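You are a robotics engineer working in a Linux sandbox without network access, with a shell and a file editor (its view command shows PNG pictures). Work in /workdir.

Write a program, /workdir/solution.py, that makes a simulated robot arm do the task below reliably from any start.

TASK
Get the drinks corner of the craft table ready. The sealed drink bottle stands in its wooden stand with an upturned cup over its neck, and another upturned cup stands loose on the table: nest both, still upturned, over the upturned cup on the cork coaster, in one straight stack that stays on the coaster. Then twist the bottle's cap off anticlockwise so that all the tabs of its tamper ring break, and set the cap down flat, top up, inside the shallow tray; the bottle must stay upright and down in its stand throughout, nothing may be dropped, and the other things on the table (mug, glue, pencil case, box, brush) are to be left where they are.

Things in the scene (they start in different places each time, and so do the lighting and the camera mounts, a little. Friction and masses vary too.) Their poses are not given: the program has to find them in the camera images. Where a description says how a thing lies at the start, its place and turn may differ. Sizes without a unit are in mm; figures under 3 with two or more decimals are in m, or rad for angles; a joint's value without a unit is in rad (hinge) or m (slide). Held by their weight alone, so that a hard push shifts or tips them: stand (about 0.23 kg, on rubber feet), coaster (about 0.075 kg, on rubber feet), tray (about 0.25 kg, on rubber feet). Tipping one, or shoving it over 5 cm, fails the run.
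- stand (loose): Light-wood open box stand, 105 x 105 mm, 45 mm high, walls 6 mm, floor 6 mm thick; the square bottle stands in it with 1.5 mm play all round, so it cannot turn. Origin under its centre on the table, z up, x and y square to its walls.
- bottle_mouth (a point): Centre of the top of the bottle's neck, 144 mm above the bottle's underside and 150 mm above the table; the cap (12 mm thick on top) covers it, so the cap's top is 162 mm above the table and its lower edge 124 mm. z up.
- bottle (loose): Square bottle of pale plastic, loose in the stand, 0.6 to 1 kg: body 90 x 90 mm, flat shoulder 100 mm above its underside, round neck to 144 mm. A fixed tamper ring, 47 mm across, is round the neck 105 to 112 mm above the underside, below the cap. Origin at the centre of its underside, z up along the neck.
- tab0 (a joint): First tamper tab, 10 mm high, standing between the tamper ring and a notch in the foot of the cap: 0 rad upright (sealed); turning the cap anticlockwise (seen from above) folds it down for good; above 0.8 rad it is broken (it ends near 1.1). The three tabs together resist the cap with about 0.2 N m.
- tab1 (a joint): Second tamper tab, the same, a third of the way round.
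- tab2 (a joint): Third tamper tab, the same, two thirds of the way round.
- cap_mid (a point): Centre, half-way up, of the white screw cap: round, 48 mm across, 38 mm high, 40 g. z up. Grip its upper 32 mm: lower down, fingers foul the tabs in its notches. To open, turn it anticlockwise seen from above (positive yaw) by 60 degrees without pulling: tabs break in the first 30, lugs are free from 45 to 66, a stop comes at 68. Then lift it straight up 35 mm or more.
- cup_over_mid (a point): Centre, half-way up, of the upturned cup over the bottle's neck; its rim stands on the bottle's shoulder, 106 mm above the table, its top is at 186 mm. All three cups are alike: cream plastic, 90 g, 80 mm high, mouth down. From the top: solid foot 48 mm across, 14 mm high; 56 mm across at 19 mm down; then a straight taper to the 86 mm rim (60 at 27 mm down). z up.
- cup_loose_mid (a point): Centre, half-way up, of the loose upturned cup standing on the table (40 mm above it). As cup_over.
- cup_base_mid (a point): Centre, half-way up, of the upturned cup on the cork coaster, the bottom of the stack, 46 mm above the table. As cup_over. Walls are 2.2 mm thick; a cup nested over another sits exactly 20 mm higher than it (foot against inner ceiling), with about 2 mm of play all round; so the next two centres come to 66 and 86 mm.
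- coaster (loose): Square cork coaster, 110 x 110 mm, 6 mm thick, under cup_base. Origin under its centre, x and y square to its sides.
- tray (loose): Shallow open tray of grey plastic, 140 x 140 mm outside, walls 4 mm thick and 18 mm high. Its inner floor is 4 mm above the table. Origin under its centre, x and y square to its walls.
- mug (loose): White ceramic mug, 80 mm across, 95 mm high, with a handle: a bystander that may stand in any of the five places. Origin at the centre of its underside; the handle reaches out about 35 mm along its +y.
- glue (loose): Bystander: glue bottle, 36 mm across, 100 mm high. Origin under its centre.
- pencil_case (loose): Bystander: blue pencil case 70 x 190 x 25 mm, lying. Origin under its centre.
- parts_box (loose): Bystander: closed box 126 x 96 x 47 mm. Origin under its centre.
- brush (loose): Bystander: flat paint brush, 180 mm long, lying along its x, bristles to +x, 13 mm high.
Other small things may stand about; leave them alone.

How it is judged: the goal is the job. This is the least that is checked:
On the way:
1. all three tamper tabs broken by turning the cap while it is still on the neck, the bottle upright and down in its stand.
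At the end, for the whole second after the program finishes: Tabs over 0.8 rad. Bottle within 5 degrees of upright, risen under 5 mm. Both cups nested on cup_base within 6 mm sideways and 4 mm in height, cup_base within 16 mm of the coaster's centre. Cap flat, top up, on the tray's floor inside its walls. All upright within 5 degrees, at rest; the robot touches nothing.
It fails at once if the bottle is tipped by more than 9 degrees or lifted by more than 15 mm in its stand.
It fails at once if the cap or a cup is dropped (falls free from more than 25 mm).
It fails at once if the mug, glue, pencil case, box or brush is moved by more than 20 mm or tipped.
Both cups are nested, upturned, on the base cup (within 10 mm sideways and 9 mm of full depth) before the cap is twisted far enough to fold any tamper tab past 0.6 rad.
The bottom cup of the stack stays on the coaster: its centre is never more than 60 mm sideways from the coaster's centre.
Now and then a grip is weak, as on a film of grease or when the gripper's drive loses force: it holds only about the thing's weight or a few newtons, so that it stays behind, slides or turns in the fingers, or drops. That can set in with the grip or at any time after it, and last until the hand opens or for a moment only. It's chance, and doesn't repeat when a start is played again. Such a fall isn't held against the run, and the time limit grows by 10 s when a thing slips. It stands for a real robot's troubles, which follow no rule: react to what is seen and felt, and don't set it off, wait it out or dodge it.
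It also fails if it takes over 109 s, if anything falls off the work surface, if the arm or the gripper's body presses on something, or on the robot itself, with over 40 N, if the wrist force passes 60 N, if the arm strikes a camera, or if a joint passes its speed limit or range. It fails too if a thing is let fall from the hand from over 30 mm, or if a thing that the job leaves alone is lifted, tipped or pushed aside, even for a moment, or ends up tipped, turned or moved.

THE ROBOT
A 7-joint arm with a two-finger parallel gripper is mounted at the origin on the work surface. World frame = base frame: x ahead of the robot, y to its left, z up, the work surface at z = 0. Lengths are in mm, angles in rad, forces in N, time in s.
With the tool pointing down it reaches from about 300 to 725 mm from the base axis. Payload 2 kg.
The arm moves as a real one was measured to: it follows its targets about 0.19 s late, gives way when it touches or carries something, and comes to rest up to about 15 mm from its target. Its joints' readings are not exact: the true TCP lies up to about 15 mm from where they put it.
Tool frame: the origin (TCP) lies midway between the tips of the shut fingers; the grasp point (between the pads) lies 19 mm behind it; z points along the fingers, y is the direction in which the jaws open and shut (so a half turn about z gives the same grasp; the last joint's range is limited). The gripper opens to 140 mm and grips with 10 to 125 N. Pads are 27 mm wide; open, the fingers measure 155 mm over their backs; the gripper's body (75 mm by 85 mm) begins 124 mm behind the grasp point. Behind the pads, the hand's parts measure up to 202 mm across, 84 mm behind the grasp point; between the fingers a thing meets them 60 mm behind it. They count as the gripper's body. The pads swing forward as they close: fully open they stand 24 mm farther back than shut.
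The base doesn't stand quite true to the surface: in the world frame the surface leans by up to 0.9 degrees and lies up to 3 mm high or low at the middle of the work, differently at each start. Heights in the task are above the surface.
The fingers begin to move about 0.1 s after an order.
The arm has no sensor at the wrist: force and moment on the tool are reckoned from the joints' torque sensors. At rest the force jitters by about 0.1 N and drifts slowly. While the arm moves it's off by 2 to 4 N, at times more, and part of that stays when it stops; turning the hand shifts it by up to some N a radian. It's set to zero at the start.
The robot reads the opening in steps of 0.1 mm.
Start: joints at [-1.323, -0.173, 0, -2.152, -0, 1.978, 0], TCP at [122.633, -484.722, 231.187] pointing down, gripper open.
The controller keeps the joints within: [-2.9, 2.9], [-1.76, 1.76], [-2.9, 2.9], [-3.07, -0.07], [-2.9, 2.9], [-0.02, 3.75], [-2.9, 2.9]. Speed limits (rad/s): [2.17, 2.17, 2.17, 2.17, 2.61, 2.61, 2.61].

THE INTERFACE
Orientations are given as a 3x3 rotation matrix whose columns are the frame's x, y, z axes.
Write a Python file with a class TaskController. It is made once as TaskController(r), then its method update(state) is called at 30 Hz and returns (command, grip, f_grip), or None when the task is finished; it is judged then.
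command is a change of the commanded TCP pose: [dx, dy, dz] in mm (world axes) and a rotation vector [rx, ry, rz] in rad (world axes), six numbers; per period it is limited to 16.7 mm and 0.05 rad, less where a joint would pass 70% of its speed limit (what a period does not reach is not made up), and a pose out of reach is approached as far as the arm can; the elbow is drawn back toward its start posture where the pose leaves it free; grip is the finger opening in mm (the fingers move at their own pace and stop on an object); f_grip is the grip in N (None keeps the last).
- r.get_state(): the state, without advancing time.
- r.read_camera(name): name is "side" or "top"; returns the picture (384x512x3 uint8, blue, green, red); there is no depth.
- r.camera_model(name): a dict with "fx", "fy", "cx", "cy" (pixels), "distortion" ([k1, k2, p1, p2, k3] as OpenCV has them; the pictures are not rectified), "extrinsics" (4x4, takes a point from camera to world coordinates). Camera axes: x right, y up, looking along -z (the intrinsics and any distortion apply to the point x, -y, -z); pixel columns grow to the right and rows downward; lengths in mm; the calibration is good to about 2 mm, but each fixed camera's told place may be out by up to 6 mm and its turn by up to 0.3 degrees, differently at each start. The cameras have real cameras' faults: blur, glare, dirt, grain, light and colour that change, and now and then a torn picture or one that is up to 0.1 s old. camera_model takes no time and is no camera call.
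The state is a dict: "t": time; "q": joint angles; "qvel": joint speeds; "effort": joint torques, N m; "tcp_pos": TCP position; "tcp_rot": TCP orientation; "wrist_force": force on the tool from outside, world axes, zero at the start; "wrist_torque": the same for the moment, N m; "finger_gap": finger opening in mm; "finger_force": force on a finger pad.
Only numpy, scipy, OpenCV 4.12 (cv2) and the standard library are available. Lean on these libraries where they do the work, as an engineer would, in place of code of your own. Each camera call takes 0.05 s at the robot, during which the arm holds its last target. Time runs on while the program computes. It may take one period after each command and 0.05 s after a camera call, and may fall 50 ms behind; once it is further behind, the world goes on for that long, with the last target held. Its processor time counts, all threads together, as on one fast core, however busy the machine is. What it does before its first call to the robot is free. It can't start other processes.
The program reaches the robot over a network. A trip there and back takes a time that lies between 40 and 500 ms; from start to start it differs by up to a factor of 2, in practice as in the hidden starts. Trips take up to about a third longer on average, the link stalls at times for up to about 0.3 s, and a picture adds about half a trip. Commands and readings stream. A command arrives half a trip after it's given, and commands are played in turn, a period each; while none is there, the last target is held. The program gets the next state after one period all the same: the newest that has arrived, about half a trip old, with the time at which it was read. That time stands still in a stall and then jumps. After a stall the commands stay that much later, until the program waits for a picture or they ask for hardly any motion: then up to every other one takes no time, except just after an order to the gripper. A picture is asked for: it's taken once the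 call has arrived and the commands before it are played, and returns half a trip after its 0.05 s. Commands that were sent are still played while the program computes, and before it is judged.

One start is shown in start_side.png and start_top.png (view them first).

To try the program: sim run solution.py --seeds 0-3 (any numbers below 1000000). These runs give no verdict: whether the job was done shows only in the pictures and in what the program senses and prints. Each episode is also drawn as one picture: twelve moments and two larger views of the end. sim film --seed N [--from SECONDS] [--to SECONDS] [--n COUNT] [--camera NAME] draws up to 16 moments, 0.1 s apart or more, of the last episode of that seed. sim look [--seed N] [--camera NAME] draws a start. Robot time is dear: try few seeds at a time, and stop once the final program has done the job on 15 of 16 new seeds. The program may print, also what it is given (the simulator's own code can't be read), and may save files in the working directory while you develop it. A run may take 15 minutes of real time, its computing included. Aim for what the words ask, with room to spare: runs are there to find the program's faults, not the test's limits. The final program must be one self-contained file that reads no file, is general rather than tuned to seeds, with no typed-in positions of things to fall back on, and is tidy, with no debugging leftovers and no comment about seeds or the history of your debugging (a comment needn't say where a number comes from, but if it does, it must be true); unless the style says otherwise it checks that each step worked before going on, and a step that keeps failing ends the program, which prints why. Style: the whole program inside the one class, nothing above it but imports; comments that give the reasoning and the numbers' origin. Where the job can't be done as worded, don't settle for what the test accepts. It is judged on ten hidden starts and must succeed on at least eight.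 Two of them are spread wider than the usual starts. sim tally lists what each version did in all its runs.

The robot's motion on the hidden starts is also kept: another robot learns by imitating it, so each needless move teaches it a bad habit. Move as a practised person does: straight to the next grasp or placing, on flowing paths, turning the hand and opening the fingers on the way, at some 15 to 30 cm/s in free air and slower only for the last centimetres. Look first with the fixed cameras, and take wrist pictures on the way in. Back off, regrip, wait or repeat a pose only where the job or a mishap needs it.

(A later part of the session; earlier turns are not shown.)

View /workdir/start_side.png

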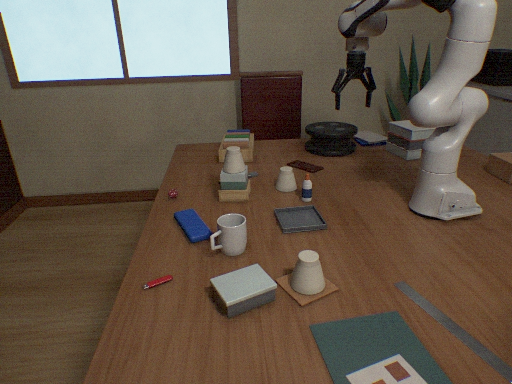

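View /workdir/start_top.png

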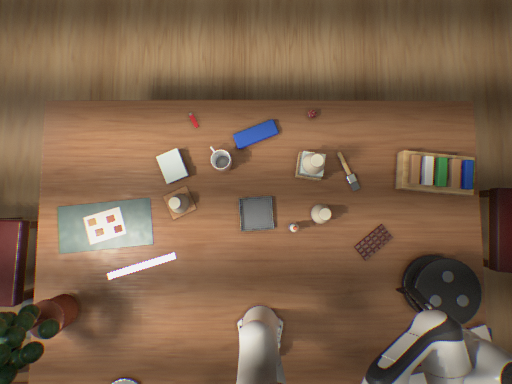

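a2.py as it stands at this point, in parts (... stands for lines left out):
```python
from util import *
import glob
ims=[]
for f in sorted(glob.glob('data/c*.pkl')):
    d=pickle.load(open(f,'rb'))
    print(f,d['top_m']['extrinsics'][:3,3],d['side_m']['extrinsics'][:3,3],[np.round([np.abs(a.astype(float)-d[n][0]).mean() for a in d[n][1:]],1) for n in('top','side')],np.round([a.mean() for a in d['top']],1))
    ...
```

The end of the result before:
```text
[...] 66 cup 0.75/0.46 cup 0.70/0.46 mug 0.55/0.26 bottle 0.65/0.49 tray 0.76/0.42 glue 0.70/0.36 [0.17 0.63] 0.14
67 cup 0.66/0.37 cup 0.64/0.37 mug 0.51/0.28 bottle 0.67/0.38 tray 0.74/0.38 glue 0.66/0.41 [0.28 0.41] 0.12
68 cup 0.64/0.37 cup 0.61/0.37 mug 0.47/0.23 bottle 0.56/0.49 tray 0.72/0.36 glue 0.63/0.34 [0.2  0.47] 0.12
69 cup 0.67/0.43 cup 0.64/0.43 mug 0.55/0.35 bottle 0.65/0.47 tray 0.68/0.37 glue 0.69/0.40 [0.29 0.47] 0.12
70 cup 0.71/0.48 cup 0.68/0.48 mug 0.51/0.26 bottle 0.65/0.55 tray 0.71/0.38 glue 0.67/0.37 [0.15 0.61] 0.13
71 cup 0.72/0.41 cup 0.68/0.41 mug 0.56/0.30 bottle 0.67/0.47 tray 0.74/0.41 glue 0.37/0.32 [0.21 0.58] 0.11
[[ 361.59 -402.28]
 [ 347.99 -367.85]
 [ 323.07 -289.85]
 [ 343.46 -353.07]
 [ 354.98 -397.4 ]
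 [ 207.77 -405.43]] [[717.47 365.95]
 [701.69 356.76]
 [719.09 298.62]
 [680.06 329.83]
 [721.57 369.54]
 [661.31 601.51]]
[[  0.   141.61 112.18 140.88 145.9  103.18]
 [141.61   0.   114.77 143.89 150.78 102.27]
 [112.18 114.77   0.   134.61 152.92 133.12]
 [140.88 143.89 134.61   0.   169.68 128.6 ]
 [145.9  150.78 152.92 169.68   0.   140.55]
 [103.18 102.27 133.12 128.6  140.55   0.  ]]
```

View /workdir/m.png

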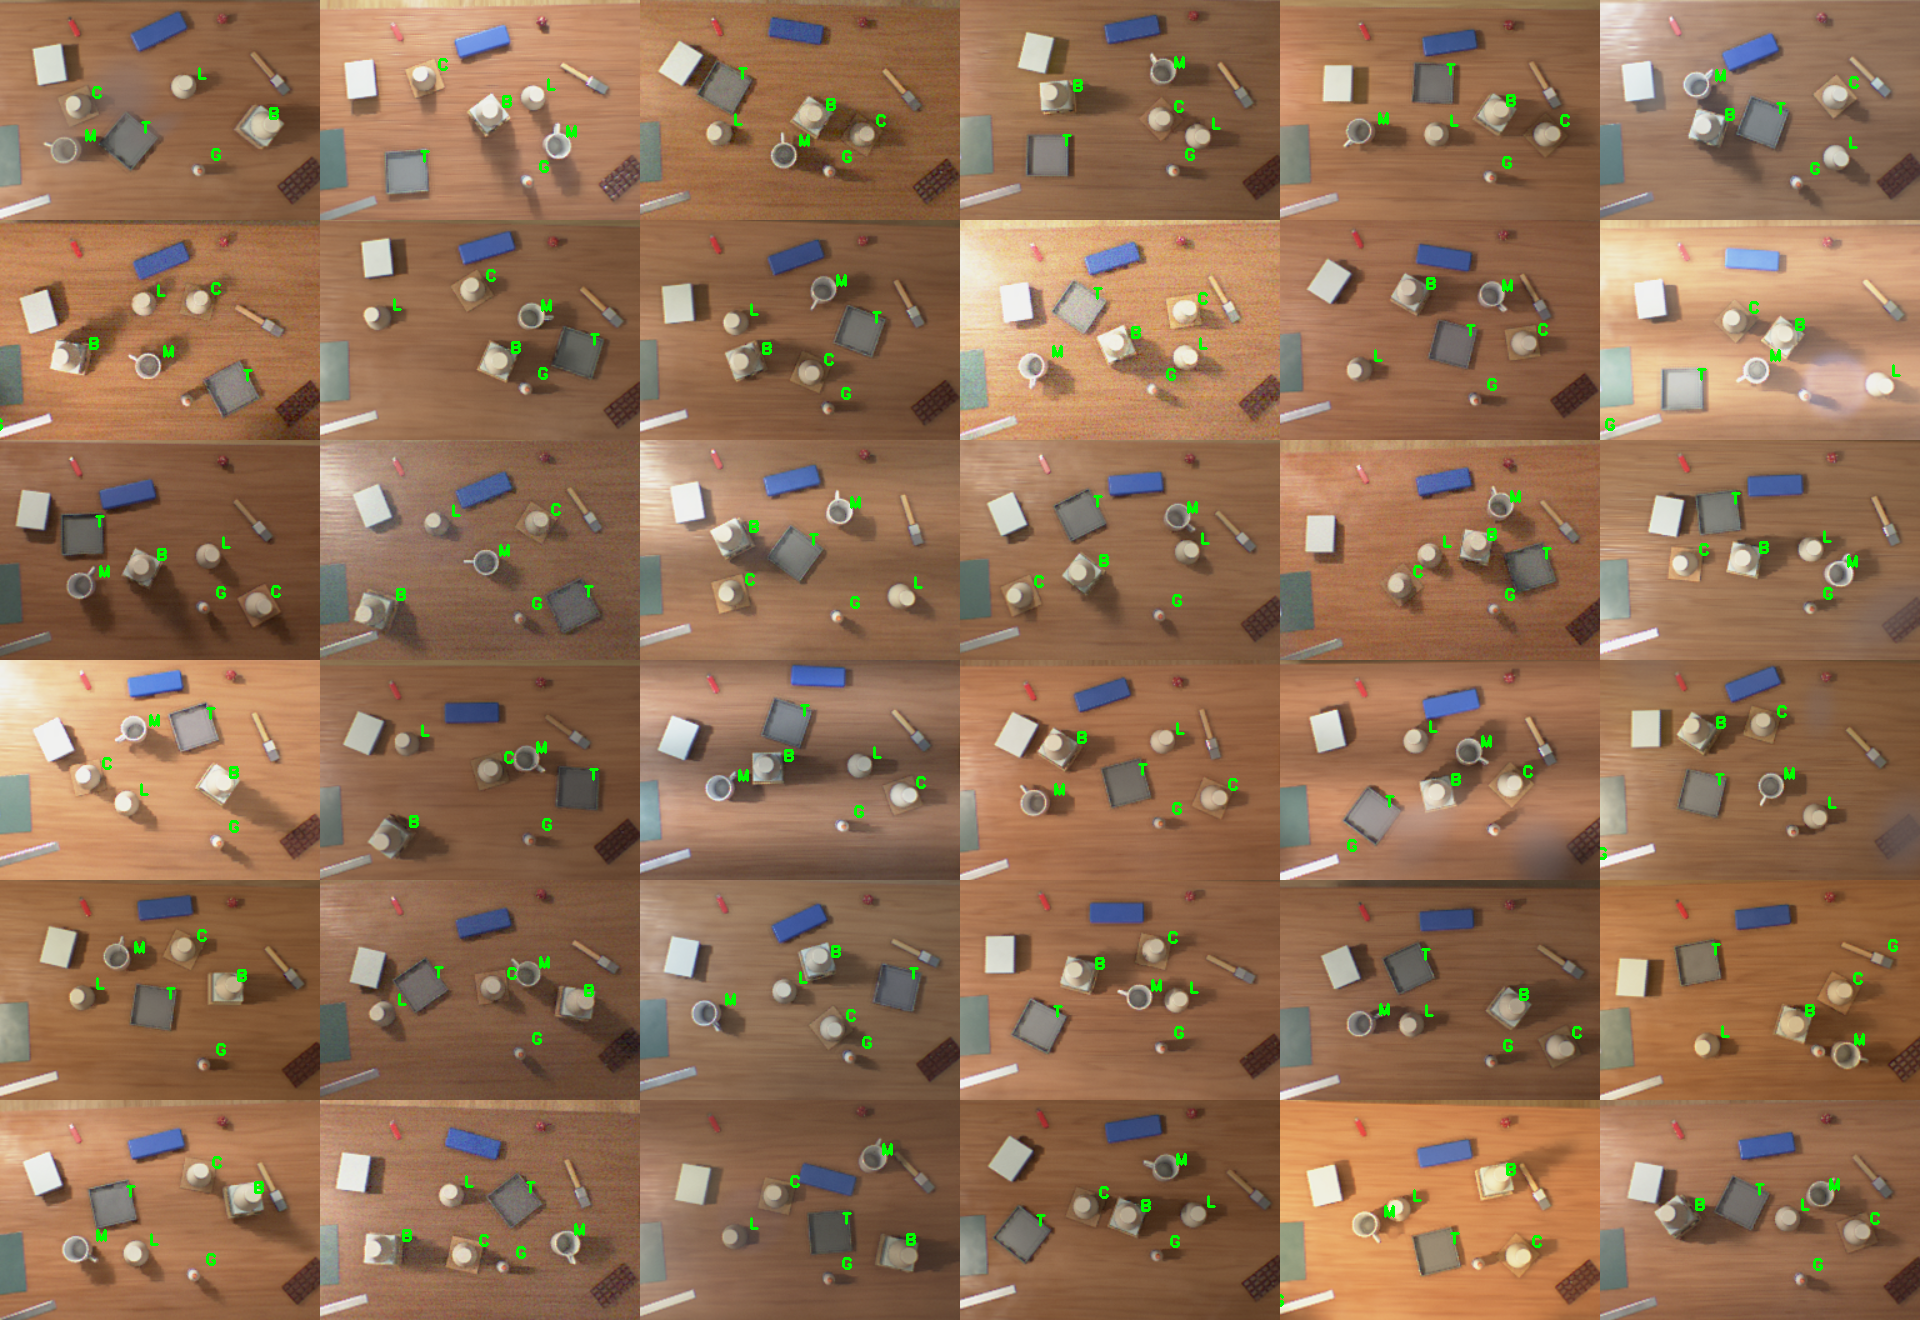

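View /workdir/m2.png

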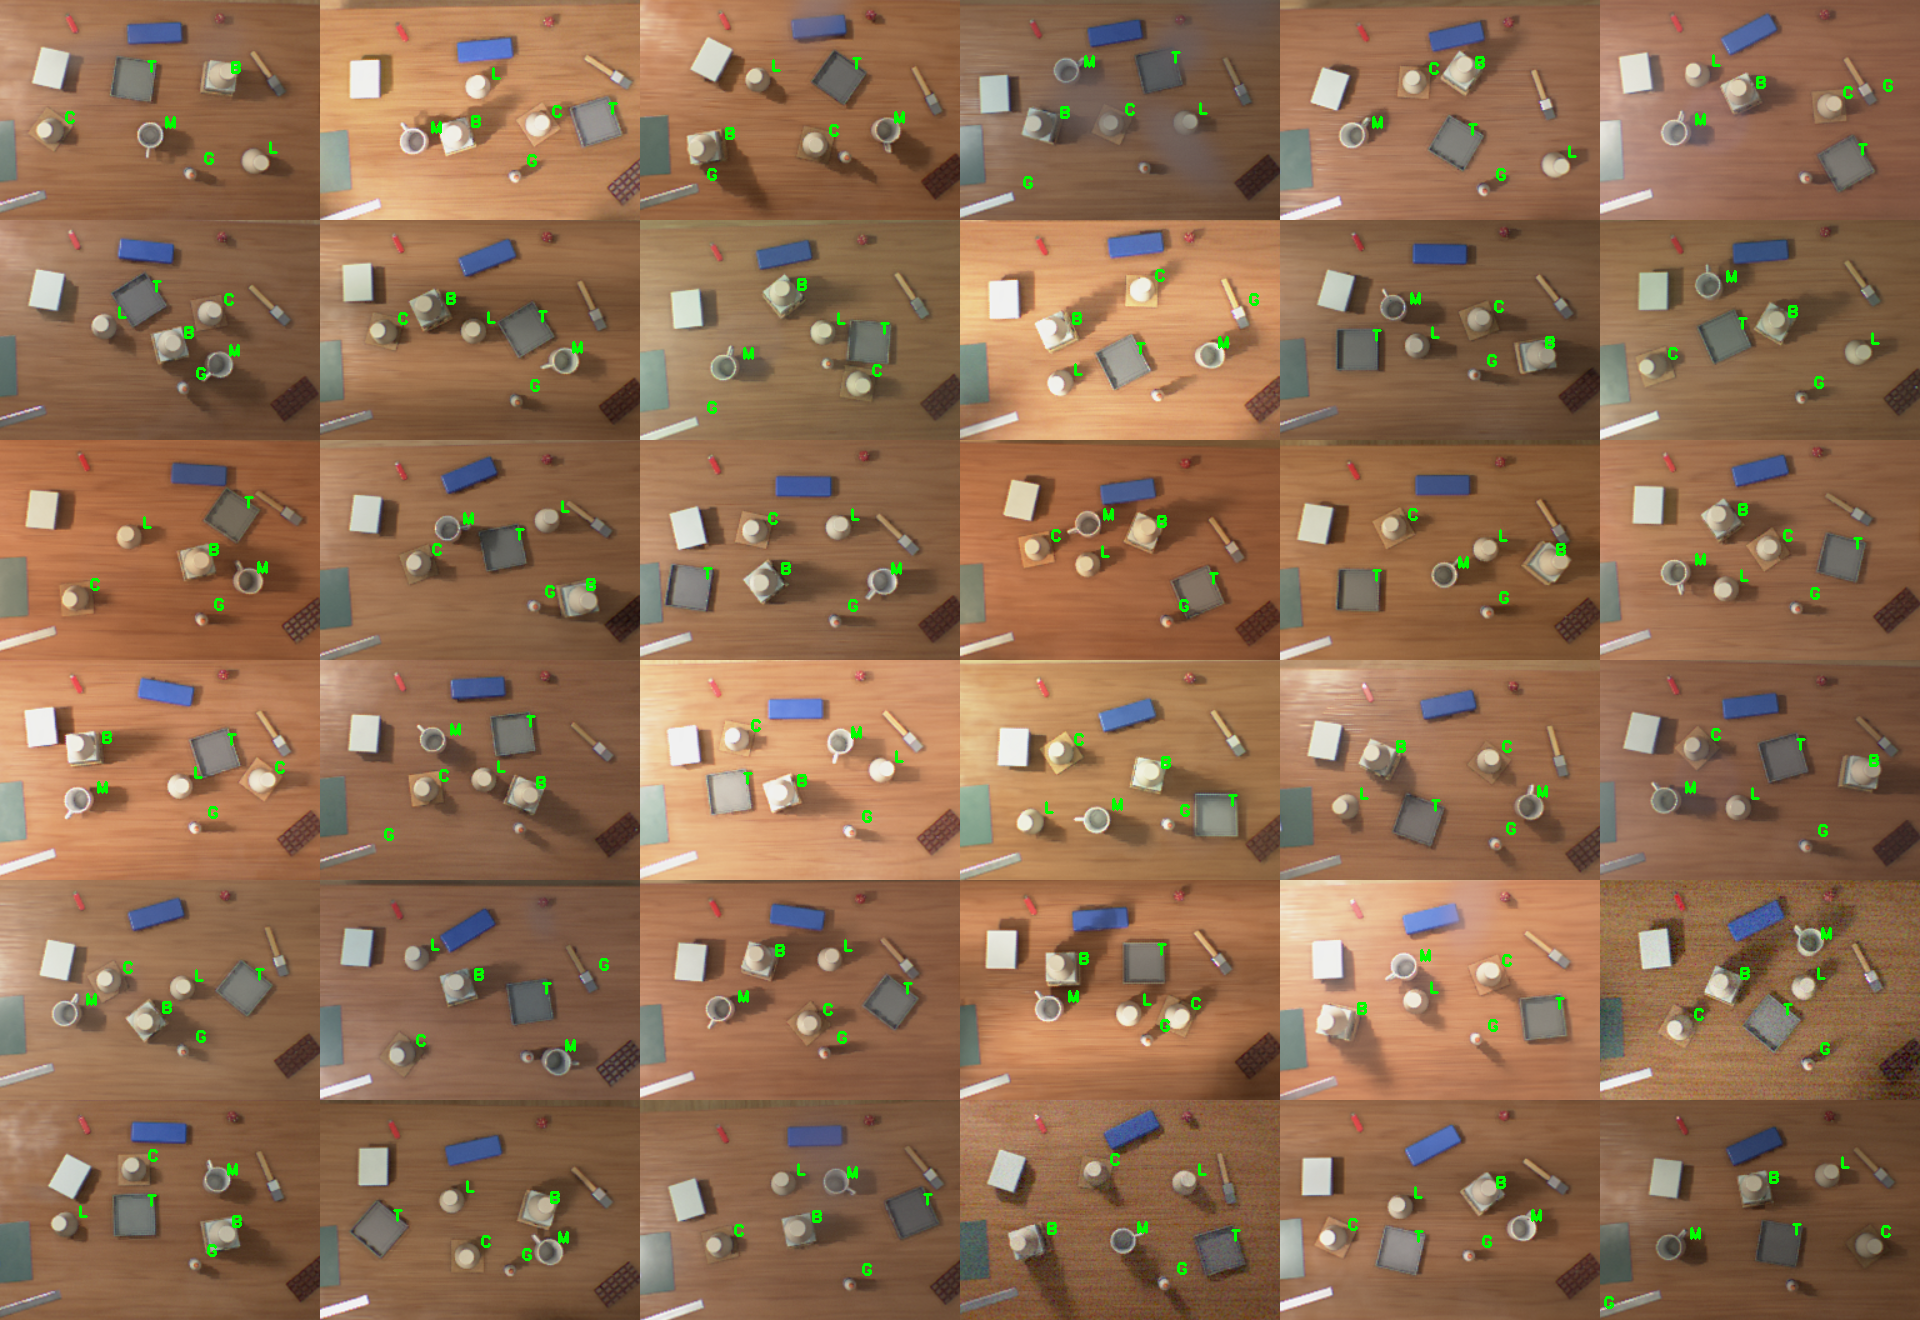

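```bash
cd /workdir; cat > solution.py <<'E'
from collections import deque

import cv2
import numpy as np
from scipy.ndimage import uniform_filter1d
from scipy.optimize import linear_sum_assignment
from scipy.spatial.transform import Rotation


class TaskController:
    DT = 1 / 30
    UP = np.array([0.0, 0.0, 1.0])

    LINKS = [(0, 333, 0), (0, 0, -90), (0, 316, 90), (82.5, 0, 90), (-82.5, 384, -90), (0, 0, 90), (88, 0, 90)]
    TOOL_LENGTH = 350.87
    JOINT_OFFSETS = np.array([-3.2, 16.5, 5.3, 1.5, 21.5, -6.1, 0.0]) * 1e-3
    DISC_CENTRE, DISC_RADIUS = np.array([-4.7, -0.4, -73.2]), 33.0

    JOINTS, TABLE = slice(0, 7), slice(19, 22)
    CAMERA = {"side": slice(7, 13), "top": slice(13, 19)}
    PLACE = {"loose": slice(22, 24), "stack": slice(24, 26), "bottle": slice(26, 28), "tray": slice(28, 30),
             "mug": slice(30, 32), "glue": slice(32, 34), "cap": slice(34, 36)}

    CUP_HEIGHT, NEST_STEP, COASTER, SHOULDER = 80.0, 20.0, 6.0, 106.0
    CAP_HEIGHT, CAP_TOP, TRAY_FLOOR, GRIP_WIDTH = 38.0, 162.0, 4.0, 48.0
    CUP_DEPTH, CAP_DEPTH = 12.5, 24.0
    OPEN = 88.0
    SPEED, ACCELERATION, TURN_RATE = 270.0, 650.0, 1.1
    LAG = 12
    TRIES = 4

    class GiveUp(Exception):
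        pass

    def __init__(self, r):
        cv2.setNumThreads(1)
        self.r = r
        self.state = r.get_state()
        self.lens = {}
        for name in self.CAMERA:
            m = r.camera_model(name)
            K = np.array([[m["fx"], 0, m["cx"]], [0, m["fy"], m["cy"]], [0, 0, 1]])
            maps = cv2.initUndistortRectifyMap(K, np.array(m["distortion"]), None, K, (512, 384), cv2.CV_32FC1)
            E = np.array(m["extrinsics"])
            self.lens[name] = {"K": K, "maps": maps, "at": E[:3, 3], "axes": E[:3, :3] * [1, -1, -1]}
        self.x = np.r_[self.JOINT_OFFSETS, np.zeros(29)]
        self.P = np.diag(np.r_[[0.0025] * 7, ([3.5] * 3 + [0.003] * 3) * 2, 2.0, 0.008, 0.008, [30.0] * 14] ** 2)
        self.present = set()
        self.cup_on_bottle = True
        self.stacked = 1
        self.bottle_yaw = self.tray_yaw = 0.0

        self.sent_pos, self.sent_rot = np.array(self.state["tcp_pos"]), np.array(self.state["tcp_rot"])
        self.ref = np.r_[self.sent_pos, self.yaw_of(self.sent_rot)]
        self.home = self.ref.copy()
        self.trim, self.bias = np.zeros(6), np.zeros(6)
        self.history = deque([(self.ref, self.bias)] * self.LAG, self.LAG)
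        self.forces = deque([np.zeros(3)], 8)
        self.fresh = self.pressing = False
        self.opening, self.grip_force = 140.0, 40.0
        self.job = self.do_job()

    def update(self, state):
        self.fresh = state["t"] > self.state["t"]
        self.state = state
        if self.fresh:
            self.forces.append(np.array(state["wrist_force"]))
        try:
            next(self.job)
        except StopIteration:
            return None
        except self.GiveUp as why:
            print(f"Stopped at {state['t']:.1f} s: {why}")
            return None
        return self.servo(), self.opening, self.grip_force

    def say(self, text):
        print(f"{self.state['t']:5.1f} s  {text}")

    # ------------------------------------------------------------------ the job

    def do_job(self):
        self.survey()
        yield from self.nest_cup("loose")
        yield from self.nest_cup("bottle")
        yield from self.remove_cap()
        yield from self.travel(self.ref + [0, 0, 70, 0], rise=0, drop=0)
        yield from self.settle(8.0)

    def nest_cup(self, source):
        top = self.CUP_HEIGHT + (self.SHOULDER if source == "bottle" else 0)
        if not (yield from self.take(source, top, self.CUP_DEPTH, 40.0)):
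            raise self.GiveUp("no grip")
        if source == "bottle":
            self.cup_on_bottle = False
        else:
            self.present.discard(source)
        hang = self.CUP_HEIGHT - self.CUP_DEPTH
        seat = self.COASTER + self.NEST_STEP * self.stacked + hang
        goal = lambda: self.pose_at("stack", seat)
        rise = 62 if source == "bottle" else 10
        ok = yield from self.travel(goal() + [0, 0, 72, 0], rise=rise, drop=8, load=(43, hang), abort=self.lost)
        if not ok:
            raise self.GiveUp("lost")
        self.sight_hand()
        miss = yield from self.set_down(goal())
        self.say(f"miss {miss}")
        if miss is None or abs(miss) > 12:
            raise self.GiveUp("nest")
        yield from self.release()
        self.stacked += 1

    def remove_cap(self):
        self.loosen("bottle", 2.0)
        if not (yield from self.take("bottle", self.CAP_TOP, self.CAP_DEPTH, 60.0)):
            raise self.GiveUp("no grip")
        yield from self.twist(np.radians(59))
        free = yield from self.lift_cap()
        if not free:
            raise self.GiveUp("cap stuck")
        hang = self.CAP_HEIGHT - self.CAP_DEPTH
        goal = self.pose_at("tray", self.TRAY_FLOOR + hang, self.ref[3])
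        miss = yield from self.set_down(goal, rise=36, drop=35, load=(24, hang))
        self.say(f"miss {miss}")
        if miss is None:
            raise self.GiveUp("lost")
        yield from self.release()

    def take(self, name, top, depth, force):
        self.opening = self.OPEN
        yield from self.travel(self.pose_at(name, top + 14), rise=22, drop=6, yaw_for=top - depth)
        self.sight_hand(name)
        goal = np.r_[self.point(name, top - depth), self.ref[3]]
        yield from self.follow(np.linspace(self.ref, goal, 20), 90.0)
        yield from self.settle(1.5)
        self.grip_force = force
        gaps = deque(maxlen=3)
        for _ in range(60):
            self.opening = max(self.opening - 4.0, 0.0)
            yield
            if self.fresh:
                gaps.append(self.state["finger_gap"])
            if len(gaps) == 3 and gaps[-1] < 62 and np.ptp(gaps) < 0.3 and self.state["finger_force"] > 0.5 * force:
                break
        self.opening = 0.0
        self.say(f"gap {self.state['finger_gap']:.1f} force {self.state['finger_force']:.1f} off {self.hand()[0] - goal[:3]}")
        return abs(self.state["finger_gap"] - self.GRIP_WIDTH) < 4

    def lost(self):
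        return self.state["finger_gap"] < self.GRIP_WIDTH - 8

    def twist(self, angle):
        yield from self.follow(np.linspace(self.ref, self.ref + [0, 0, 0, angle], 30), self.SPEED)
        yield from self.settle(4.0)

    def lift_cap(self):
        self.pressing = True
        start, unloaded = self.hand()[0][2], np.mean(self.forces, axis=0)[2]
        for _ in range(45):
            self.ref = self.ref + [0, 0, 15 * self.DT, 0]
            yield
            if unloaded - self.force_z() > 4:
                return False
            if self.hand()[0][2] - start > 3:
                self.pressing = False
                return True
        return False

    def force_z(self):
        return np.mean(list(self.forces)[-3:], axis=0)[2]

    def set_down(self, goal, **route):
        self.pressing = True
        unloaded = self.force_z()
        pushed = lambda limit: self.force_z() - unloaded > limit
        stop = lambda: self.lost() or pushed(6.0)
        below = goal - [0, 0, 2, 0]
        if route:
            through = yield from self.travel(below, abort=stop, **route)
        else:
            path = np.linspace(self.ref, below, 40)
            through = yield from self.follow(path, 40 + 3 * (path[:, 2] - below[2]), stop)
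        for _ in range(50 if through else 0):
            if self.lost() or pushed(2.5):
                break
            self.ref = self.ref - [0, 0, 10 * self.DT, 0]
            yield
        if self.lost():
            return None
        return self.hand()[0][2] - goal[2]

    def release(self):
        for _ in range(45):
            self.opening = min(max(self.opening, self.GRIP_WIDTH) + 6.0, self.OPEN - 10)
            yield
            if self.state["finger_gap"] > self.GRIP_WIDTH + 3:
                break
        self.pressing = False
        self.ref = np.r_[self.ref[:2], self.ref[2], self.ref[3]]

    # ------------------------------------------------------------------ planning

    def pose_at(self, name, height, yaw=-np.pi / 2):
        at = self.point(name, height)
        return np.r_[at, self.free_yaw(name, at, yaw)]

    def free_yaw(self, name, at, wanted):
        yaws = wanted + np.radians([0] + [s * a for a in range(10, 91, 10) for s in (1, -1)])
        room = self.clearance(np.c_[np.tile(at, (len(yaws), 1)), yaws], skip=name)
        return yaws[np.argmax(np.minimum(room, 20.0))]

    def clearance(self, poses, load=None, skip=None):
        heights = {"loose": self.CUP_HEIGHT, "stack": self.COASTER + self.CUP_HEIGHT + self.NEST_STEP * (self.stacked - 1),
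                   "bottle": self.SHOULDER, "tray": 18, "mug": 95, "glue": 100, "cap": self.CAP_HEIGHT}
        radii = {"loose": 43, "stack": 43, "bottle": 70, "tray": 99, "mug": 75, "glue": 20, "cap": 30}
        posts = [(self.point(n, heights[n]), radii[n]) for n in self.present if n != skip]
        if skip != "bottle":
            posts.append((self.point("bottle", self.SHOULDER + self.CUP_HEIGHT), 40) if self.cup_on_bottle
                         else (self.point("bottle", self.CAP_TOP), 24))
        span = self.OPEN / 2
        parts = [(span, 16, 0), (span + 22, 20, -58)] + ([(0, *load)] if load else [])
        jaw = np.stack([np.sin(poses[..., 3]), -np.cos(poses[..., 3])], -1)
        room = np.inf
        for top, radius in posts:
            to = top[:2] - poses[..., :2]
            along = (to * jaw).sum(-1, keepdims=True)
            for half, width, hang in parts:
                beside = np.linalg.norm(to - np.clip(along, -half, half) * jaw, axis=-1) - radius - width
                room = np.minimum(room, np.maximum(beside, poses[..., 2] - hang - top[2]))
        return room

    def travel(self, goal, rise, drop, load=None, abort=None, yaw_for=None):
        a, b = self.ref + [0, 0, rise, 0], goal + [0, 0, drop, 0]
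        u = np.linspace(0, 1, 60)[:, None]
        lifts = np.array([(p, q) for p in range(20, 300, 25) for q in range(35, 300, 25)], float)
        arcs = np.repeat((a + (b - a) * u * u * (3 - 2 * u))[None], len(lifts), 0)
        arcs[..., 2] += lifts @ (3 * u * (1 - u) * np.c_[1 - u, u]).T
        if np.linalg.norm((b - a)[:2]) < 15:
            arc = np.linspace(self.ref, goal, 60)
            path = arc
        else:
            room = self.clearance(arcs, load)
            aside = np.minimum(np.linalg.norm(arcs[0, :, :2] - a[:2], axis=1), np.linalg.norm(arcs[0, :, :2] - b[:2], axis=1))
            wanted = np.minimum(30.0, min(room[0, 0], room[0, -1], 10.0) + 0.4 * aside)
            length = np.linalg.norm(np.diff(arcs[..., :3], axis=1), axis=2).sum(1)
            arc = arcs[np.argmin(length + 50 * np.maximum(wanted - room, 0).max(1))]
            path = np.vstack([np.linspace(self.ref, a, 15)[:-1], arc, np.linspace(b, goal, 25)[1:]])
        from_start, to_goal = (np.linalg.norm(path[:, :3] - end[:3], axis=1) for end in (self.ref, goal))
        speed = np.minimum(self.SPEED, np.minimum(70 + 3 * from_start, 40 + 3 * to_goal))
        return (yield from self.follow(path, speed, abort))

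    def follow(self, path, speed, abort=None):
        step = np.diff(path, axis=0)
        length = np.linalg.norm(step * [1, 1, 1, self.SPEED / self.TURN_RATE], axis=1) + 1e-6
        v = np.broadcast_to(speed, len(path)).astype(float)
        heading = step[:, :3] / length[:, None]
        bend = np.linalg.norm(np.diff(heading, axis=0), axis=1) / (length[1:] + length[:-1]) * 2
        v[1:-1] = np.minimum(v[1:-1], np.sqrt(1.5 * self.ACCELERATION / (bend + 1e-6)))
        v[[0, -1]] = 0.0
        s = np.r_[0, np.cumsum(length)]
        v = np.sqrt((v ** 2 + 2 * self.ACCELERATION * np.abs(s[:, None] - s)).min(1))
        t = np.r_[0, np.cumsum(2 * length / (v[1:] + v[:-1]))]
        ticks = np.arange(-self.DT, t[-1] + 3 * self.DT, self.DT)
        poses = uniform_filter1d(np.column_stack([np.interp(ticks, t, c) for c in path.T]), 5, axis=0, mode="nearest")
        poses[-1] = path[-1]
        for pose in poses:
            if abort and abort():
                return False
            self.ref = pose
            yield
        return True

    def settle(self, tolerance):
        for _ in range(36):
            pos, rot = self.hand()
            if np.linalg.norm(pos - self.ref[:3]) < tolerance and abs(self.turn_to(rot)[2]) < np.radians(2.5):
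                return
            yield

    # ------------------------------------------------------------------ the arm

    @staticmethod
    def spin(vector):
        return cv2.Rodrigues(np.array(vector, float))[0]

    @staticmethod
    def yaw_of(rot):
        return np.arctan2(rot[1, 0], rot[0, 0])

    def ref_rot(self):
        return self.spin(self.UP * self.ref[3]) * [1, -1, -1]

    def turn_to(self, rot):
        return Rotation.from_matrix(self.ref_rot() @ rot.T).as_rotvec()

    def frames(self, q):
        T, frames = np.eye(4), []
        for (a, d, alpha), angle in zip(self.LINKS, q):
            ca, sa, c, s = np.cos(np.radians(alpha)), np.sin(np.radians(alpha)), np.cos(angle), np.sin(angle)
            T = T @ [[c, -s, 0, a], [s * ca, c * ca, -sa, -d * sa], [s * sa, c * sa, ca, d * ca], [0, 0, 0, 1]]
            frames.append(T)
        return frames

    def tool(self, q):
        T = self.frames(q)[-1]
        return T[:3, 3] + self.TOOL_LENGTH * T[:3, 2], T[:3, :3]

    def hand(self):
        return self.tool(self.state["q"] + self.x[self.JOINTS])

    def servo(self):
        pos, rot = self.hand()
        misread = np.r_[self.state["tcp_pos"] - pos, Rotation.from_matrix(self.state["tcp_rot"] @ rot.T).as_rotvec()]
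        old_ref, old_bias = self.history[0]
        moved = np.abs(self.ref - old_ref)
        level = np.hypot(*moved[:2]) < 6
        steady = np.array([level, level, level and moved[2] < 2 and not self.pressing, level, level, level and moved[3] < 0.02])
        if self.fresh:
            error = np.r_[old_ref[:3] - pos, self.turn_to(rot)] - (misread + self.trim - old_bias)
            limit = np.array([5, 5, 5, 0.02, 0.02, 0.02])
            self.trim = np.clip(self.trim + 0.12 * steady * np.clip(error, -limit, limit), -3 * limit, 3 * limit)
            self.trim[[0, 1, 3, 4, 5]] *= 1.0 if level else 0.95
        self.bias = self.bias + 0.25 * (misread + self.trim - self.bias)
        self.history.append((self.ref, self.bias))
        move = self.ref[:3] + self.bias[:3] - self.sent_pos
        turn = Rotation.from_matrix(self.spin(self.bias[3:]) @ self.ref_rot() @ self.sent_rot.T).as_rotvec()
        move *= min(1.0, 15.0 / (np.linalg.norm(move) + 1e-9))
        turn *= min(1.0, 0.045 / (np.linalg.norm(turn) + 1e-9))
        self.sent_pos, self.sent_rot = self.sent_pos + move, self.spin(turn) @ self.sent_rot
        return np.r_[move, turn]

    # ------------------------------------------------------------------ shapes

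    @staticmethod
    def rings(*profile):
        a = np.linspace(0, 2 * np.pi, 24, endpoint=False)
        return np.vstack([np.c_[r * np.cos(a), r * np.sin(a), np.full(len(a), z)] for r, z in profile])

    def block(self, side, z0, z1, yaw):
        corners = [(x * side / 2, y * side / 2, z) for x in (-1, 1) for y in (-1, 1) for z in (z0, z1)]
        return corners @ self.spin(self.UP * yaw).T

    def cup(self, z):
        return [self.rings((43, z), (28, z + 61), (24, z + 66)), self.rings((24, z + 66), (24, z + 80))]

    def shape(self, name):
        if name == "loose":
            return self.cup(0)
        if name == "stack":
            return [part for k in range(self.stacked) for part in self.cup(self.COASTER + self.NEST_STEP * k)]
        if name == "bottle":
            neck = self.cup(self.SHOULDER) if self.cup_on_bottle else [self.rings((24, 111), (24, self.CAP_TOP))]
            return [self.block(90, 85, self.SHOULDER, self.bottle_yaw)] + neck
        if name == "tray":
            return [self.block(140, 0, 18, self.tray_yaw)]
        radius, height = {"mug": (40, 95), "glue": (18, 70), "cap": (24, self.CAP_HEIGHT)}[name]
        return [self.rings((radius, 0), (radius, height))]

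    def gripper_shape(self, gap):
        s = (gap / 2 - 5) / 100
        c = np.sqrt(1 - s * s)
        link, tip = 100 * np.array([s, c]), 100 * (c - 1)
        inner, outer = np.array([13.2, -170.6]), np.array([29.6, -177.1])
        knee = outer + [c * 21.7 + s * 22.5, c * 22.5 - s * 21.7]
        round_end = self.rings((5.25, 0))[::3, :2]
        bars = [(np.vstack([a + round_end, b + round_end]), 12) for a, b in
                ((inner, inner + link), (knee, outer + link), (inner + link, outer + link))]
        plates = [(np.array([(gap / 2 + y, tip - z) for y in ys for z in zs]), half) for ys, zs, half in
                  (((0, 7), (0, 66), 11), ((5, 12.5), (34, 70), 8))]
        solid = lambda yz, half: np.vstack([np.c_[np.full(len(yz), x), yz] for x in (-half, half)])
        fingers = [solid(yz * [side, 1], half) for yz, half in bars + plates for side in (1, -1)]
        palm = solid([(side * y, z) for side in (1, -1) for y, z in ((34, -190), (40.5, -176), (19.5, -145.5))], 14)
        return fingers + [palm], [self.rings((36.5, -241), (36.5, -188))], [self.rings((46, -300), (46, -236))]

    def arm_shape(self):
        frames = self.frames(self.state["q"] + self.x[self.JOINTS])
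        shoulder, elbow, wrist, last = (frames[i][:3, 3] for i in (1, 3, 4, 6))
        ball = self.rings((0.7, -0.7), (1, 0), (0.7, 0.7))[::2]
        pos, rot = self.hand()
        limbs = [(shoulder, elbow, 90), (elbow, wrist, 120), (wrist, last, 90), (last - 60 * rot[:, 2], last + 90 * rot[:, 2], 65)]
        fingers, body, _ = self.gripper_shape(self.state["finger_gap"])
        return [np.vstack([a + r * ball, b + r * ball]) for a, b, r in limbs] + [p @ rot.T + pos for p in fingers + body]

    # ------------------------------------------------------------------ geometry and belief

    def stand(self, xy, points, x=None):
        height, slope_x, slope_y = (self.x if x is None else x)[self.TABLE]
        origin = np.r_[xy, height + slope_x * (xy[0] - 500) + slope_y * xy[1]]
        return origin + np.asarray(points, float) @ self.spin([slope_y, -slope_x, 0]).T

    def point(self, name, height, x=None):
        return self.stand((self.x if x is None else x)[self.PLACE[name]], self.UP * height, x)

    def placed(self, name, parts=None):
        return [self.stand(self.x[self.PLACE[name]], part) for part in parts or self.shape(name)]

    def camera_pose(self, camera, x=None):
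        error, lens = (self.x if x is None else x)[self.CAMERA[camera]], self.lens[camera]
        return lens["at"] + error[:3], self.spin(error[3:]) @ lens["axes"]

    def project(self, camera, points, x=None):
        at, axes = self.camera_pose(camera, x)
        seen = (points - at) @ axes @ self.lens[camera]["K"].T
        return seen[..., :2] / np.maximum(seen[..., 2:], 50.0)

    def under(self, pixel, height):
        at, axes = self.camera_pose("top")
        ray = axes @ np.linalg.solve(self.lens["top"]["K"], np.r_[pixel, 1.0])
        return (at + ray * (height - at[2]) / ray[2])[:2]

    def loosen(self, name, sigma):
        self.P[self.PLACE[name], self.PLACE[name]] += sigma ** 2 * np.eye(2)

    def covers(self, camera, name):
        at = self.lens[camera]["at"]
        distance = lambda n: np.linalg.norm((self.point(n, 0) - at)[:2])
        front = [n for n in self.present if camera == "side" and distance(n) < distance(name)]
        parts = [part for n in front for part in self.placed(n)] + self.arm_shape()
        if "bottle" in front:
            parts += self.placed("bottle", [self.block(105, 0, 90, self.bottle_yaw)])
        return parts

    # ------------------------------------------------------------------ pictures

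    def picture(self, camera, count=1):
        frames = [self.r.read_camera(camera) for _ in range(count)]
        self.state = self.r.get_state()
        image = cv2.remap(np.mean(frames, axis=0, dtype=np.float32), *self.lens[camera]["maps"], cv2.INTER_LINEAR,
                          borderMode=cv2.BORDER_REPLICATE)
        return {"camera": camera, "image": image, "state": self.state}

    def edges(self, view, kind):
        weights, soft, blur, logarithmic = {
            "pale": ((1, 0, -1), 0.05, 0.9, True), "bright": ((1 / 3, 1 / 3, 1 / 3), 0.04, 0.7, True),
            "cork": ((0, 1, -1), 0.012, 1.0, True), "cream": ((0.7, 0.3, -0.6), 0.06, 0.7, True),
            "hand": ((0.5, 0, -1), 0.3, 0.7, False), "dark": ((-1 / 3, -1 / 3, -1 / 3), 0.6, 0.7, False)}[kind]
        if kind not in view:
            levels = cv2.log(view["image"] + 12) if logarithmic else cv2.sqrt(view["image"])
            field = cv2.GaussianBlur(cv2.transform(levels, np.array([weights], np.float32)), (0, 0), blur)
            gx, gy = (cv2.Sobel(field, cv2.CV_32F, *order, scale=1 / 8) for order in ((1, 0), (0, 1)))
            size = cv2.magnitude(gx, gy) + soft
            view[kind] = cv2.merge([gx / size, gy / size])
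        return view[kind]

    def outline(self, camera, parts, covers=()):
        hulls = []
        for part in [*parts, *covers]:
            corners = cv2.convexHull(self.project(camera, part).astype(np.float32))[:, 0].astype(float)
            sides = np.roll(corners, -1, axis=0) - corners
            lengths = np.linalg.norm(sides, axis=1) + 1e-9
            hulls.append((corners, sides, lengths, sides[:, ::-1] * [1, -1] / lengths[:, None]))
        samples = []
        for i, (corners, sides, lengths, normals) in enumerate(hulls[:len(parts)]):
            run = np.r_[0, np.cumsum(lengths)]
            at = np.arange(0.5, run[-1])
            k = np.searchsorted(run, at) - 1
            samples.append(np.c_[corners[k] + sides[k] * ((at - run[k]) / lengths[k])[:, None], normals[k], np.full(len(k), i)])
        points, inward, owner = np.hsplit(np.vstack(samples) * [1, 1, -1, -1, 1], [2, 4])
        seen = np.ones(len(points), bool)
        for i, (corners, _, _, normals) in enumerate(hulls):
            outside = ((points - 0.7 * inward) @ normals.T - (corners * normals).sum(1)).max(1)
            seen &= (owner[:, 0] == i) | (outside > (0.0 if i < len(parts) else 1.0))
        return points[seen], inward[seen]

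    @staticmethod
    def shifts(reach, step=1.0):
        return np.mgrid[-reach:reach + 1, -reach:reach + 1].reshape(2, -1).T * step

    @staticmethod
    def support(edges, points, inward, shifts):
        seen = cv2.remap(edges, (shifts[:, None] + points).astype(np.float32), None, cv2.INTER_LINEAR)
        return seen[..., 0] * inward[:, 0] + seen[..., 1] * inward[:, 1]

    def measure(self, view, kind, parts, covers, anchor, noise=0.2, smear=(0, 0)):
        camera = view["camera"]
        points, inward = self.outline(camera, parts, covers)
        if len(points) < 20:
            return None
        expected = self.project(camera, anchor(self.x))
        nudges = 0.01 * np.sqrt(np.diag(self.P))
        H = np.column_stack([(self.project(camera, anchor(x), x) - expected) / nudge
                             for x, nudge in zip(self.x + np.diag(nudges), nudges)])
        spread = H @ self.P @ H.T
        shift = np.zeros(2)
        for reach, step in ((int(np.clip(3 * np.sqrt(spread.diagonal().max()) + 2, 3, 10)), 1.0), (3, 1 / 4), (3, 1 / 16)):
            tried = shift + self.shifts(reach, step)
            support = self.support(self.edges(view, kind), points, inward, tried)
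            best = support.mean(1).argmax()
            shift, support = tried[best], support[best]
        firmness = (inward.T * np.maximum(support, 0) ** 2) @ inward + 0.01 * np.eye(2)
        S = spread + noise ** 2 * np.eye(2) + 0.6 * np.linalg.inv(firmness) + np.outer(smear, smear)
        surprise = shift @ np.linalg.solve(S, shift)
        self.note = (camera, kind, len(points), round(float(support.mean()), 2), shift, round(surprise, 1))
        if support.mean() > 0.25 and surprise < 25:
            gain = self.P @ H.T @ np.linalg.inv(S)
            self.x = self.x + gain @ shift
            self.P = self.P - gain @ S @ gain.T
            return support.mean()
        return 0.0

    def measure_thing(self, view, name):
        height = {"bottle": 140, "tray": 10}.get(name, 40)
        kind = "pale" if view["camera"] == "top" else "cream"
        return self.measure(view, kind, self.placed(name), self.covers(view["camera"], name),
                            lambda x: self.point(name, height, x))

    def measure_hand(self, view):
        state, camera = view["state"], view["camera"]
        q = state["q"] - 0.1 * np.array(state["qvel"])

        def carried(points, x, angles=q):
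            angles = angles + x[self.JOINTS]
            if camera == "top":
                T = self.frames(np.r_[angles[:6], 0.0])[-1]
                return (points + self.DISC_CENTRE) @ T[:3, :3].T + T[:3, 3]
            pos, rot = self.tool(angles)
            return points @ rot.T + pos

        if camera == "top":
            groups = [("dark", [self.rings((self.DISC_RADIUS, 0))], [], 0.0)]
        else:
            fingers, body, flange = self.gripper_shape(state["finger_gap"])
            groups = [("hand", fingers, body, -90.0), ("hand", body, fingers + flange, -212.0)]
        found = []
        for kind, parts, covers, along in groups:
            middle = self.UP * along
            smear = 0.5 * (self.project(camera, carried(middle, self.x, state["q"])) - self.project(camera, carried(middle, self.x)))
            found.append(self.measure(view, kind, [carried(p, self.x) for p in parts], [carried(p, self.x) for p in covers],
                                      lambda x: carried(middle, x), 0.25, smear))
        return bool(found[0])

    def sight_hand(self, name=None):
        views = [self.picture("top"), self.picture("side")]
        for view in views:
            self.measure_hand(view)
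        if name:
            self.measure_thing(views[1], name)
        self.state = self.r.get_state()
        sag = self.ref[2] + self.bias[2] - self.state["tcp_pos"][2]
        self.trim[2] = sag
        self.history.extend([(self.ref, self.bias)] * self.LAG)

    def candidates(self, view):
        levels = np.log(view["image"] + 12)
        pale = levels[..., 0] - levels[..., 2]
        pale = np.minimum(pale, np.median(pale[96:288, 128:384]) + 0.5)
        found = []
        for fine, coarse, least in ((7, 24, 0.02), (3, 8, 0.04)):
            blobs = cv2.GaussianBlur(pale, (0, 0), fine) - cv2.GaussianBlur(pale, (0, 0), coarse)
            for pixel in np.argwhere((blobs == cv2.dilate(blobs, np.ones((11, 11)))) & (blobs > least))[:, ::-1]:
                xy = self.under(pixel, 40)
                if xy[0] > 150 and 250 < np.hypot(*xy) < 800 and all(np.abs(pixel - p).max() > 3 for p in found):
                    found.append(pixel)
        return found

    def best_fit(self, view, pixel, height, variants):
        xy, shifts = self.under(pixel, height), self.shifts(6)
        scores = np.array([sum(weight * self.support(self.edges(view, kind), *self.outline(
            "top", [self.stand(xy, p) for p in parts]), shifts).mean(1) for parts, kind, weight in cues) for cues in variants])
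        variant, shift = np.unravel_index(scores.argmax(), scores.shape)
        return scores.max(), self.under(pixel + shifts[shift], height), variant

    def cup_cues(self, z, below=()):
        return [([*below, *self.cup(z)], "pale", 2 / 3), ([self.rings((24, z + self.CUP_HEIGHT))], "bright", 1 / 3)]

    def coaster_evidence(self, views, name):
        xy, best = self.x[self.PLACE[name]], 0.0
        covers = {v["camera"]: self.covers(v["camera"], name) + self.placed(name, self.cup(self.COASTER)) for v in views}
        offsets = self.shifts(2, 3.5)
        for yaw in np.radians(np.arange(0, 90, 5)):
            total = 0.0
            for view in views:
                camera = view["camera"]
                points, inward = self.outline(camera, [self.stand(xy, self.block(110, 3, self.COASTER, yaw))], covers[camera])
                if len(points) < 20:
                    continue
                shifts = self.project(camera, self.stand(xy, np.c_[offsets, np.zeros(len(offsets))])) - self.project(camera, self.point(name, 0))
                cork, bright = (self.support(self.edges(view, kind), points, inward, shifts) for kind in ("cork", "bright"))
                if camera == "top":
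                    side = np.round((np.arctan2(inward[:, 1], inward[:, 0]) + yaw) / (np.pi / 2)) % 4
                    total = total + cork.mean(1) + sum(np.abs(bright[:, side == k].sum(1)) for k in range(4)) / len(points)
            best = max(best, np.max(total))
        return best

    def survey(self):
        yaws = np.radians(np.arange(0, 90, 9))
        models = {
            "cup": (25, [self.cup_cues(0)]),
            "bottle": (100, [self.cup_cues(self.SHOULDER, [self.block(90, 60, self.SHOULDER, yaw)]) for yaw in yaws]),
            "tray": (10, [[([self.block(140, 0, 18, yaw)], "pale", 1.0)] for yaw in yaws]),
            "mug": (60, [[(self.shape("mug"), "pale", 2 / 3), ([self.rings((35, 95))], "bright", -1 / 3)]]),
            "glue": (40, [[(self.shape("glue"), "pale", 2 / 3), ([self.rings((7, 90))], "pale", -1 / 3)]])}
        top = self.picture("top", 2)
        side = self.picture("side", 1)
        pixels = self.candidates(top)
        fits = {kind: [self.best_fit(top, pixel, *model) for pixel in pixels] for kind, model in models.items()}
        chosen = {}
        wanted = {"loose": "cup", "stack": "cup", "bottle": "bottle", "tray": "tray", "mug": "mug", "glue": "glue"}
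        for score, xy, variant, name in sorted(((*fit, name) for name, kind in wanted.items() for fit in fits[kind]), key=lambda f: -f[0]):
            if name not in chosen and all(np.linalg.norm(xy - other[1]) > 60 for other in chosen.values()):
                chosen[name] = (score, xy, variant)
                self.x[self.PLACE[name]] = xy
        self.present = set(chosen)
        self.bottle_yaw, self.tray_yaw = yaws[chosen["bottle"][2]], yaws[chosen["tray"][2]]
        cork = [self.coaster_evidence([top], name) for name in ("loose", "stack")]
        if cork[0] > cork[1]:
            self.x[self.PLACE["loose"]], self.x[self.PLACE["stack"]] = chosen["stack"][1], chosen["loose"][1]
        self.dbg = (chosen, cork)
        for view in (top, side):
            for name in ("loose", "stack", "bottle"):
                self.measure_thing(view, name)
        self.measure_thing(top, "tray")
        self.measure_hand(side)
E
cat > off.py <<'E'
from util import *
import time,importlib,sys
from solution import TaskController as T
class R:
    def __init__(s,d): s.d=d; s.k={'top':0,'side':0}
    def get_state(s): return s.d['state']
    def camera_model(s,n): return s.d[n+'_m']
    def read_camera(s,n): s.k[n]+=1; return s.d[n][(s.k[n]-1)%len(s.d[n])]
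class D(T):
    def measure(s,*a,**k):
        s.note=None; v=super().measure(*a,**k); s.notes.append(s.note); return v
if __name__=='__main__':
    import glob
    for f in sorted(glob.glob('data/c*.pkl')):
        c=D(R(pickle.load(open(f,'rb')))); c.notes=[]; t=time.time(); c.survey()
        print(f,round(time.time()-t,2),np.array([v[0] for v in c.dbg[0].values()]),np.array(c.dbg[1]),'table',c.x[19:22]*[1,57,57],'cam',c.x[7:19]/np.tile([1,1,1,.001,.001,.001],2))
        print('    ',*[n and '%d %.2f %s %.0f |'%n[2:] for n in c.notes[3:]])
    d=pickle.load(open('data/c004.pkl','rb')); out=[]
    for s in range(72):
        d['top']=[cv2.imread(f'looks/{s}_top.png')]; c=D(R(d)); c.notes=[]; c.survey(); out.append([c.dbg[0][n][0] for n in('loose','stack','bottle','tray','mug','glue')]+sorted(c.dbg[1]))
    out=np.array(out); print(out.min(0),out.max(0)); k=np.argsort(out[:,7]-out[:,6])[:8]; print(k,out[k,6:].T); print(np.nonzero(out[:,5]<.5))
E
OMP_NUM_THREADS=1 python3 off.py
```

```text
data/c000.pkl 0.6 [0.66 0.65 0.64 0.63 0.59 0.48] [0.34 0.91] table [-1.    0.35  0.91] cam [ 2.17  0.34 -0.16 -0.49 -1.5  -0.07 -0.89 -0.14 -0.94 -0.31  1.25  2.04]
     95 0.74 [1.56 0.25] 0 | 127 0.70 [ 1.06 -1.88] 3 | 110 0.59 [-0.5   1.12] 4 | 135 0.64 [1.   1.25] 0 | 269 0.69 [ 0.62 -1.19] 2 | 20 0.79 [ 0.19 -2.31] 0 |
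data/c001.pkl 0.61 [0.72 0.68 0.67 0.61 0.58 0.5 ] [1.17 0.33] table [-2.65  0.65  0.38] cam [-0.27  0.39  0.52  3.09 -0.8   1.77  5.19 -0.83 -0.73 -2.11 -3.62 -0.02]
     53 0.72 [-2.12 -1.19] 2 | 118 0.59 [-0.06 -1.  ] 1 | 136 0.30 [-0.75  1.88] 16 | 135 0.73 [ 1.56 -0.5 ] 0 | 266 0.68 [ 2.56 -2.31] 11 | 20 0.78 [ 0.   -2.06] 0 |
data/c002.pkl 0.63 [0.76 0.66 0.64 0.62 0.61 0.54] [0.87 0.3 ] table [-0.76 -0.66  0.36] cam [ 0.41  1.15  0.41  1.09 -2.45 -0.29  2.57 -1.87  0.85 -2.89 -1.25  1.78]
     103 0.73 [-0.69 -1.69] 1 | 32 0.74 [-0.56  0.  ] 1 | 122 0.42 [-1.06  2.06] 25 | 129 0.76 [ 1.19 -0.25] 0 | 264 0.63 [ 1.38 -0.25] 2 | 20 0.76 [ 0.19 -0.94] 0 |
data/c003.pkl 0.59 [0.75 0.67 0.63 0.62 0.6  0.55] [0.31 0.66] table [-2.11 -0.05  0.07] cam [ 1.48 -2.43 -1.15  2.55 -1.86  1.42  1.03  2.48  0.1   2.05 -1.39  0.89]
     58 0.75 [1.   0.06] 0 | 64 0.54 [-1.62  0.19] 6 | 165 0.50 [0.69 0.38] 1 | 134 0.76 [-0.5   0.62] 0 | 259 0.46 [ 1.19 -2.19] 6 | None
data/c004.pkl 0.67 [0.66 0.63 0.59 0.55 0.54 0.41] [1.17 0.32] table [-0.6  -0.17  0.23] cam [-0.48 -1.09  0.2  -0.65 -0.44  0.81  1.73  0.72  0.3   0.65 -1.31 -0.51]
     66 0.75 [-0.19  0.81] 0 | 81 0.66 [-0.56  0.38] 1 | 157 0.44 [-0.5  -0.31] 0 | 133 0.67 [-0.5  -0.25] 0 | 265 0.53 [ 0.56 -0.38] 0 | 20 0.67 [0.06 0.25] 0 |
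data/c005.pkl 0.6 [0.76 0.72 0.68 0.68 0.64 0.63] [0.3  0.83] table [-2.49 -0.37  0.85] cam [ 1.02 -0.69  2.34 -0.99 -2.43 -0.54  1.15  0.86 -0.8  -0.28 -0.62  2.12]
     122 0.73 [0.62 0.38] 0 | 26 0.73 [-0.94  1.56] 3 | 132 0.44 [-0.38  1.5 ] 9 | 131 0.77 [0.75 0.94] 0 | 266 0.69 [ 1.   -1.75] 4 | 20 0.79 [ 0.31 -0.94] 0 |
data/c006.pkl 0.71 [0.76 0.67 0.66 0.64 0.64 0.6 ] [0.34 0.76] table [-1.07  0.47 -0.7 ] cam [ 1.88 -2.77 -1.17  2.27  0.98  3.36  1.    1.95  2.61  1.83 -1.47 -0.32]
     105 0.60 [-0.31 -0.44] 0 | 72 0.65 [ 1.25 -0.38] 4 | 167 0.42 [1.38 2.81] 9 | 135 0.76 [-0.44  0.12] 0 | 264 0.56 [ 1.56 -0.5 ] 2 | None
data/c007.pkl 0.44 [0.72 0.72 0.64 0.62 0.62 0.49] [0.47 1.05] table [-2.62  0.9   0.67] cam [-0.14 -0.1   0.42  1.45 -0.27  0.54  0.43  1.52 -0.98  0.57 -0.19 -0.87]
     140 0.73 [ 0.   -1.44] 0 | 105 0.72 [0.   0.06] 0 | 132 0.49 [0.12 2.12] 8 | 136 0.74 [1.  0.5] 0 | 264 0.69 [ 0.12 -2.44] 7 | 20 0.81 [ 0.06 -1.81] 0 |
data/c008.pkl 0.56 [0.74 0.66 0.61 0.6  0.58 0.52] [0.33 0.96] table [-1.94  0.54 -0.36] cam [ 1.26 -0.67 -1.84  5.14 -0.82  2.51  0.35  1.4   0.93  0.42 -0.53 -1.05]
     118 0.72 [ 0.56 -1.56] 0 | 29 0.62 [ 1.   -0.94] 2 | 155 0.46 [0.62 1.31] 7 | 131 0.74 [0.38 0.75] 0 | 263 0.66 [ 0.81 -2.19] 5 | 20 0.77 [ 0.12 -1.44] 0 |
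data/c009.pkl 0.65 [0.71 0.65 0.65 0.64 0.59 0.45] [0.28 1.28] table [-2.37  0.15 -0.34] cam [-1.02 -0.95  4.12 -1.61 -0.65 -1.6  -1.48  2.22 -0.57  1.78  1.48 -0.41]
     20 0.68 [-0.19  2.12] 1 | 84 0.66 [0.94 0.75] 2 | 138 0.53 [-0.06  1.19] 3 | 130 0.71 [-0.62 -0.06] 0 | 265 0.67 [-1.12 -1.19] 3 | 20 0.83 [ 0.   -1.06] 0 |
data/c010.pkl 0.59 [0.7  0.7  0.64 0.63 0.62 0.5 ] [0.38 1.31] table [-0.64 -1.5   0.02] cam [ 1.08 -0.59  2.09 -1.46 -3.39 -1.25  0.22 -0.23  1.66 -1.13  0.01  2.78]
     121 0.68 [ 1.25 -0.5 ] 0 | 79 0.67 [-0.88  0.94] 2 | 144 0.41 [-0.81  3.19] 19 | 131 0.71 [-0.25  0.06] 0 | 258 0.29 [0.5  0.56] 1 | None
data/c011.pkl 0.56 [0.68 0.56 0.53 0.51 0.48 0.45] [0.29 0.86] table [-2.94 -0.25  0.11] cam [-3.23 -0.31  0.65  2.8  -1.22 -1.85  3.8   1.49  0.26  0.25 -3.6  -0.58]
     74 0.71 [-3.12 -0.31] 3 | 107 0.69 [-1.31  0.56] 2 | 132 0.59 [0.25 1.19] 8 | 134 0.70 [ 0.12 -1.5 ] 0 | 269 0.69 [ 0.38 -2.31] 6 | 20 0.80 [ 0.12 -1.88] 0 |
data/c012.pkl 0.57 [0.68 0.64 0.63 0.61 0.61 0.52] [0.94 0.49] table [ 0.3  -0.25  0.16] cam [ 1.22  1.04 -3.24  3.09 -2.74  0.51 -2.15 -0.1  -0.52  0.05  1.88 -0.37]
     113 0.72 [ 2.62 -2.31] 2 | 86 0.67 [ 0.44 -0.31] 0 | 180 0.57 [ 0.44 -1.56] 2 | 135 0.68 [0.25 0.5 ] 0 | 268 0.68 [-0.44 -0.81] 1 | 20 0.77 [-0.06 -1.25] 0 |
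data/c013.pkl 0.57 [0.74 0.68 0.66 0.64 0.62 0.58] [0.31 1.32] table [-1.56  0.23 -0.77] cam [-0.88 -0.47 -0.63  4.25 -0.49 -0.76  1.89  0.86  0.65  0.23 -1.66  0.49]
     56 0.72 [-1.38 -2.19] 2 | 56 0.71 [-0.38  0.  ] 0 | 138 0.42 [-0.19  1.94] 8 | 132 0.76 [ 0.62 -1.06] 0 | 262 0.70 [ 0.62 -1.31] 2 | 20 0.80 [ 0.   -1.75] 0 |
[0.53 0.49 0.54 0.62 0.38 0.45 0.27 0.59] [0.74 0.7  0.67 0.77 0.62 0.71 0.56 1.36]
[67 25  2  3 68 61 43 65] [[0.41 0.36 0.35 0.27 0.39 0.38 0.4  0.51]
 [0.69 0.64 0.66 0.59 0.72 0.73 0.76 0.87]]
(array([11]),)
```

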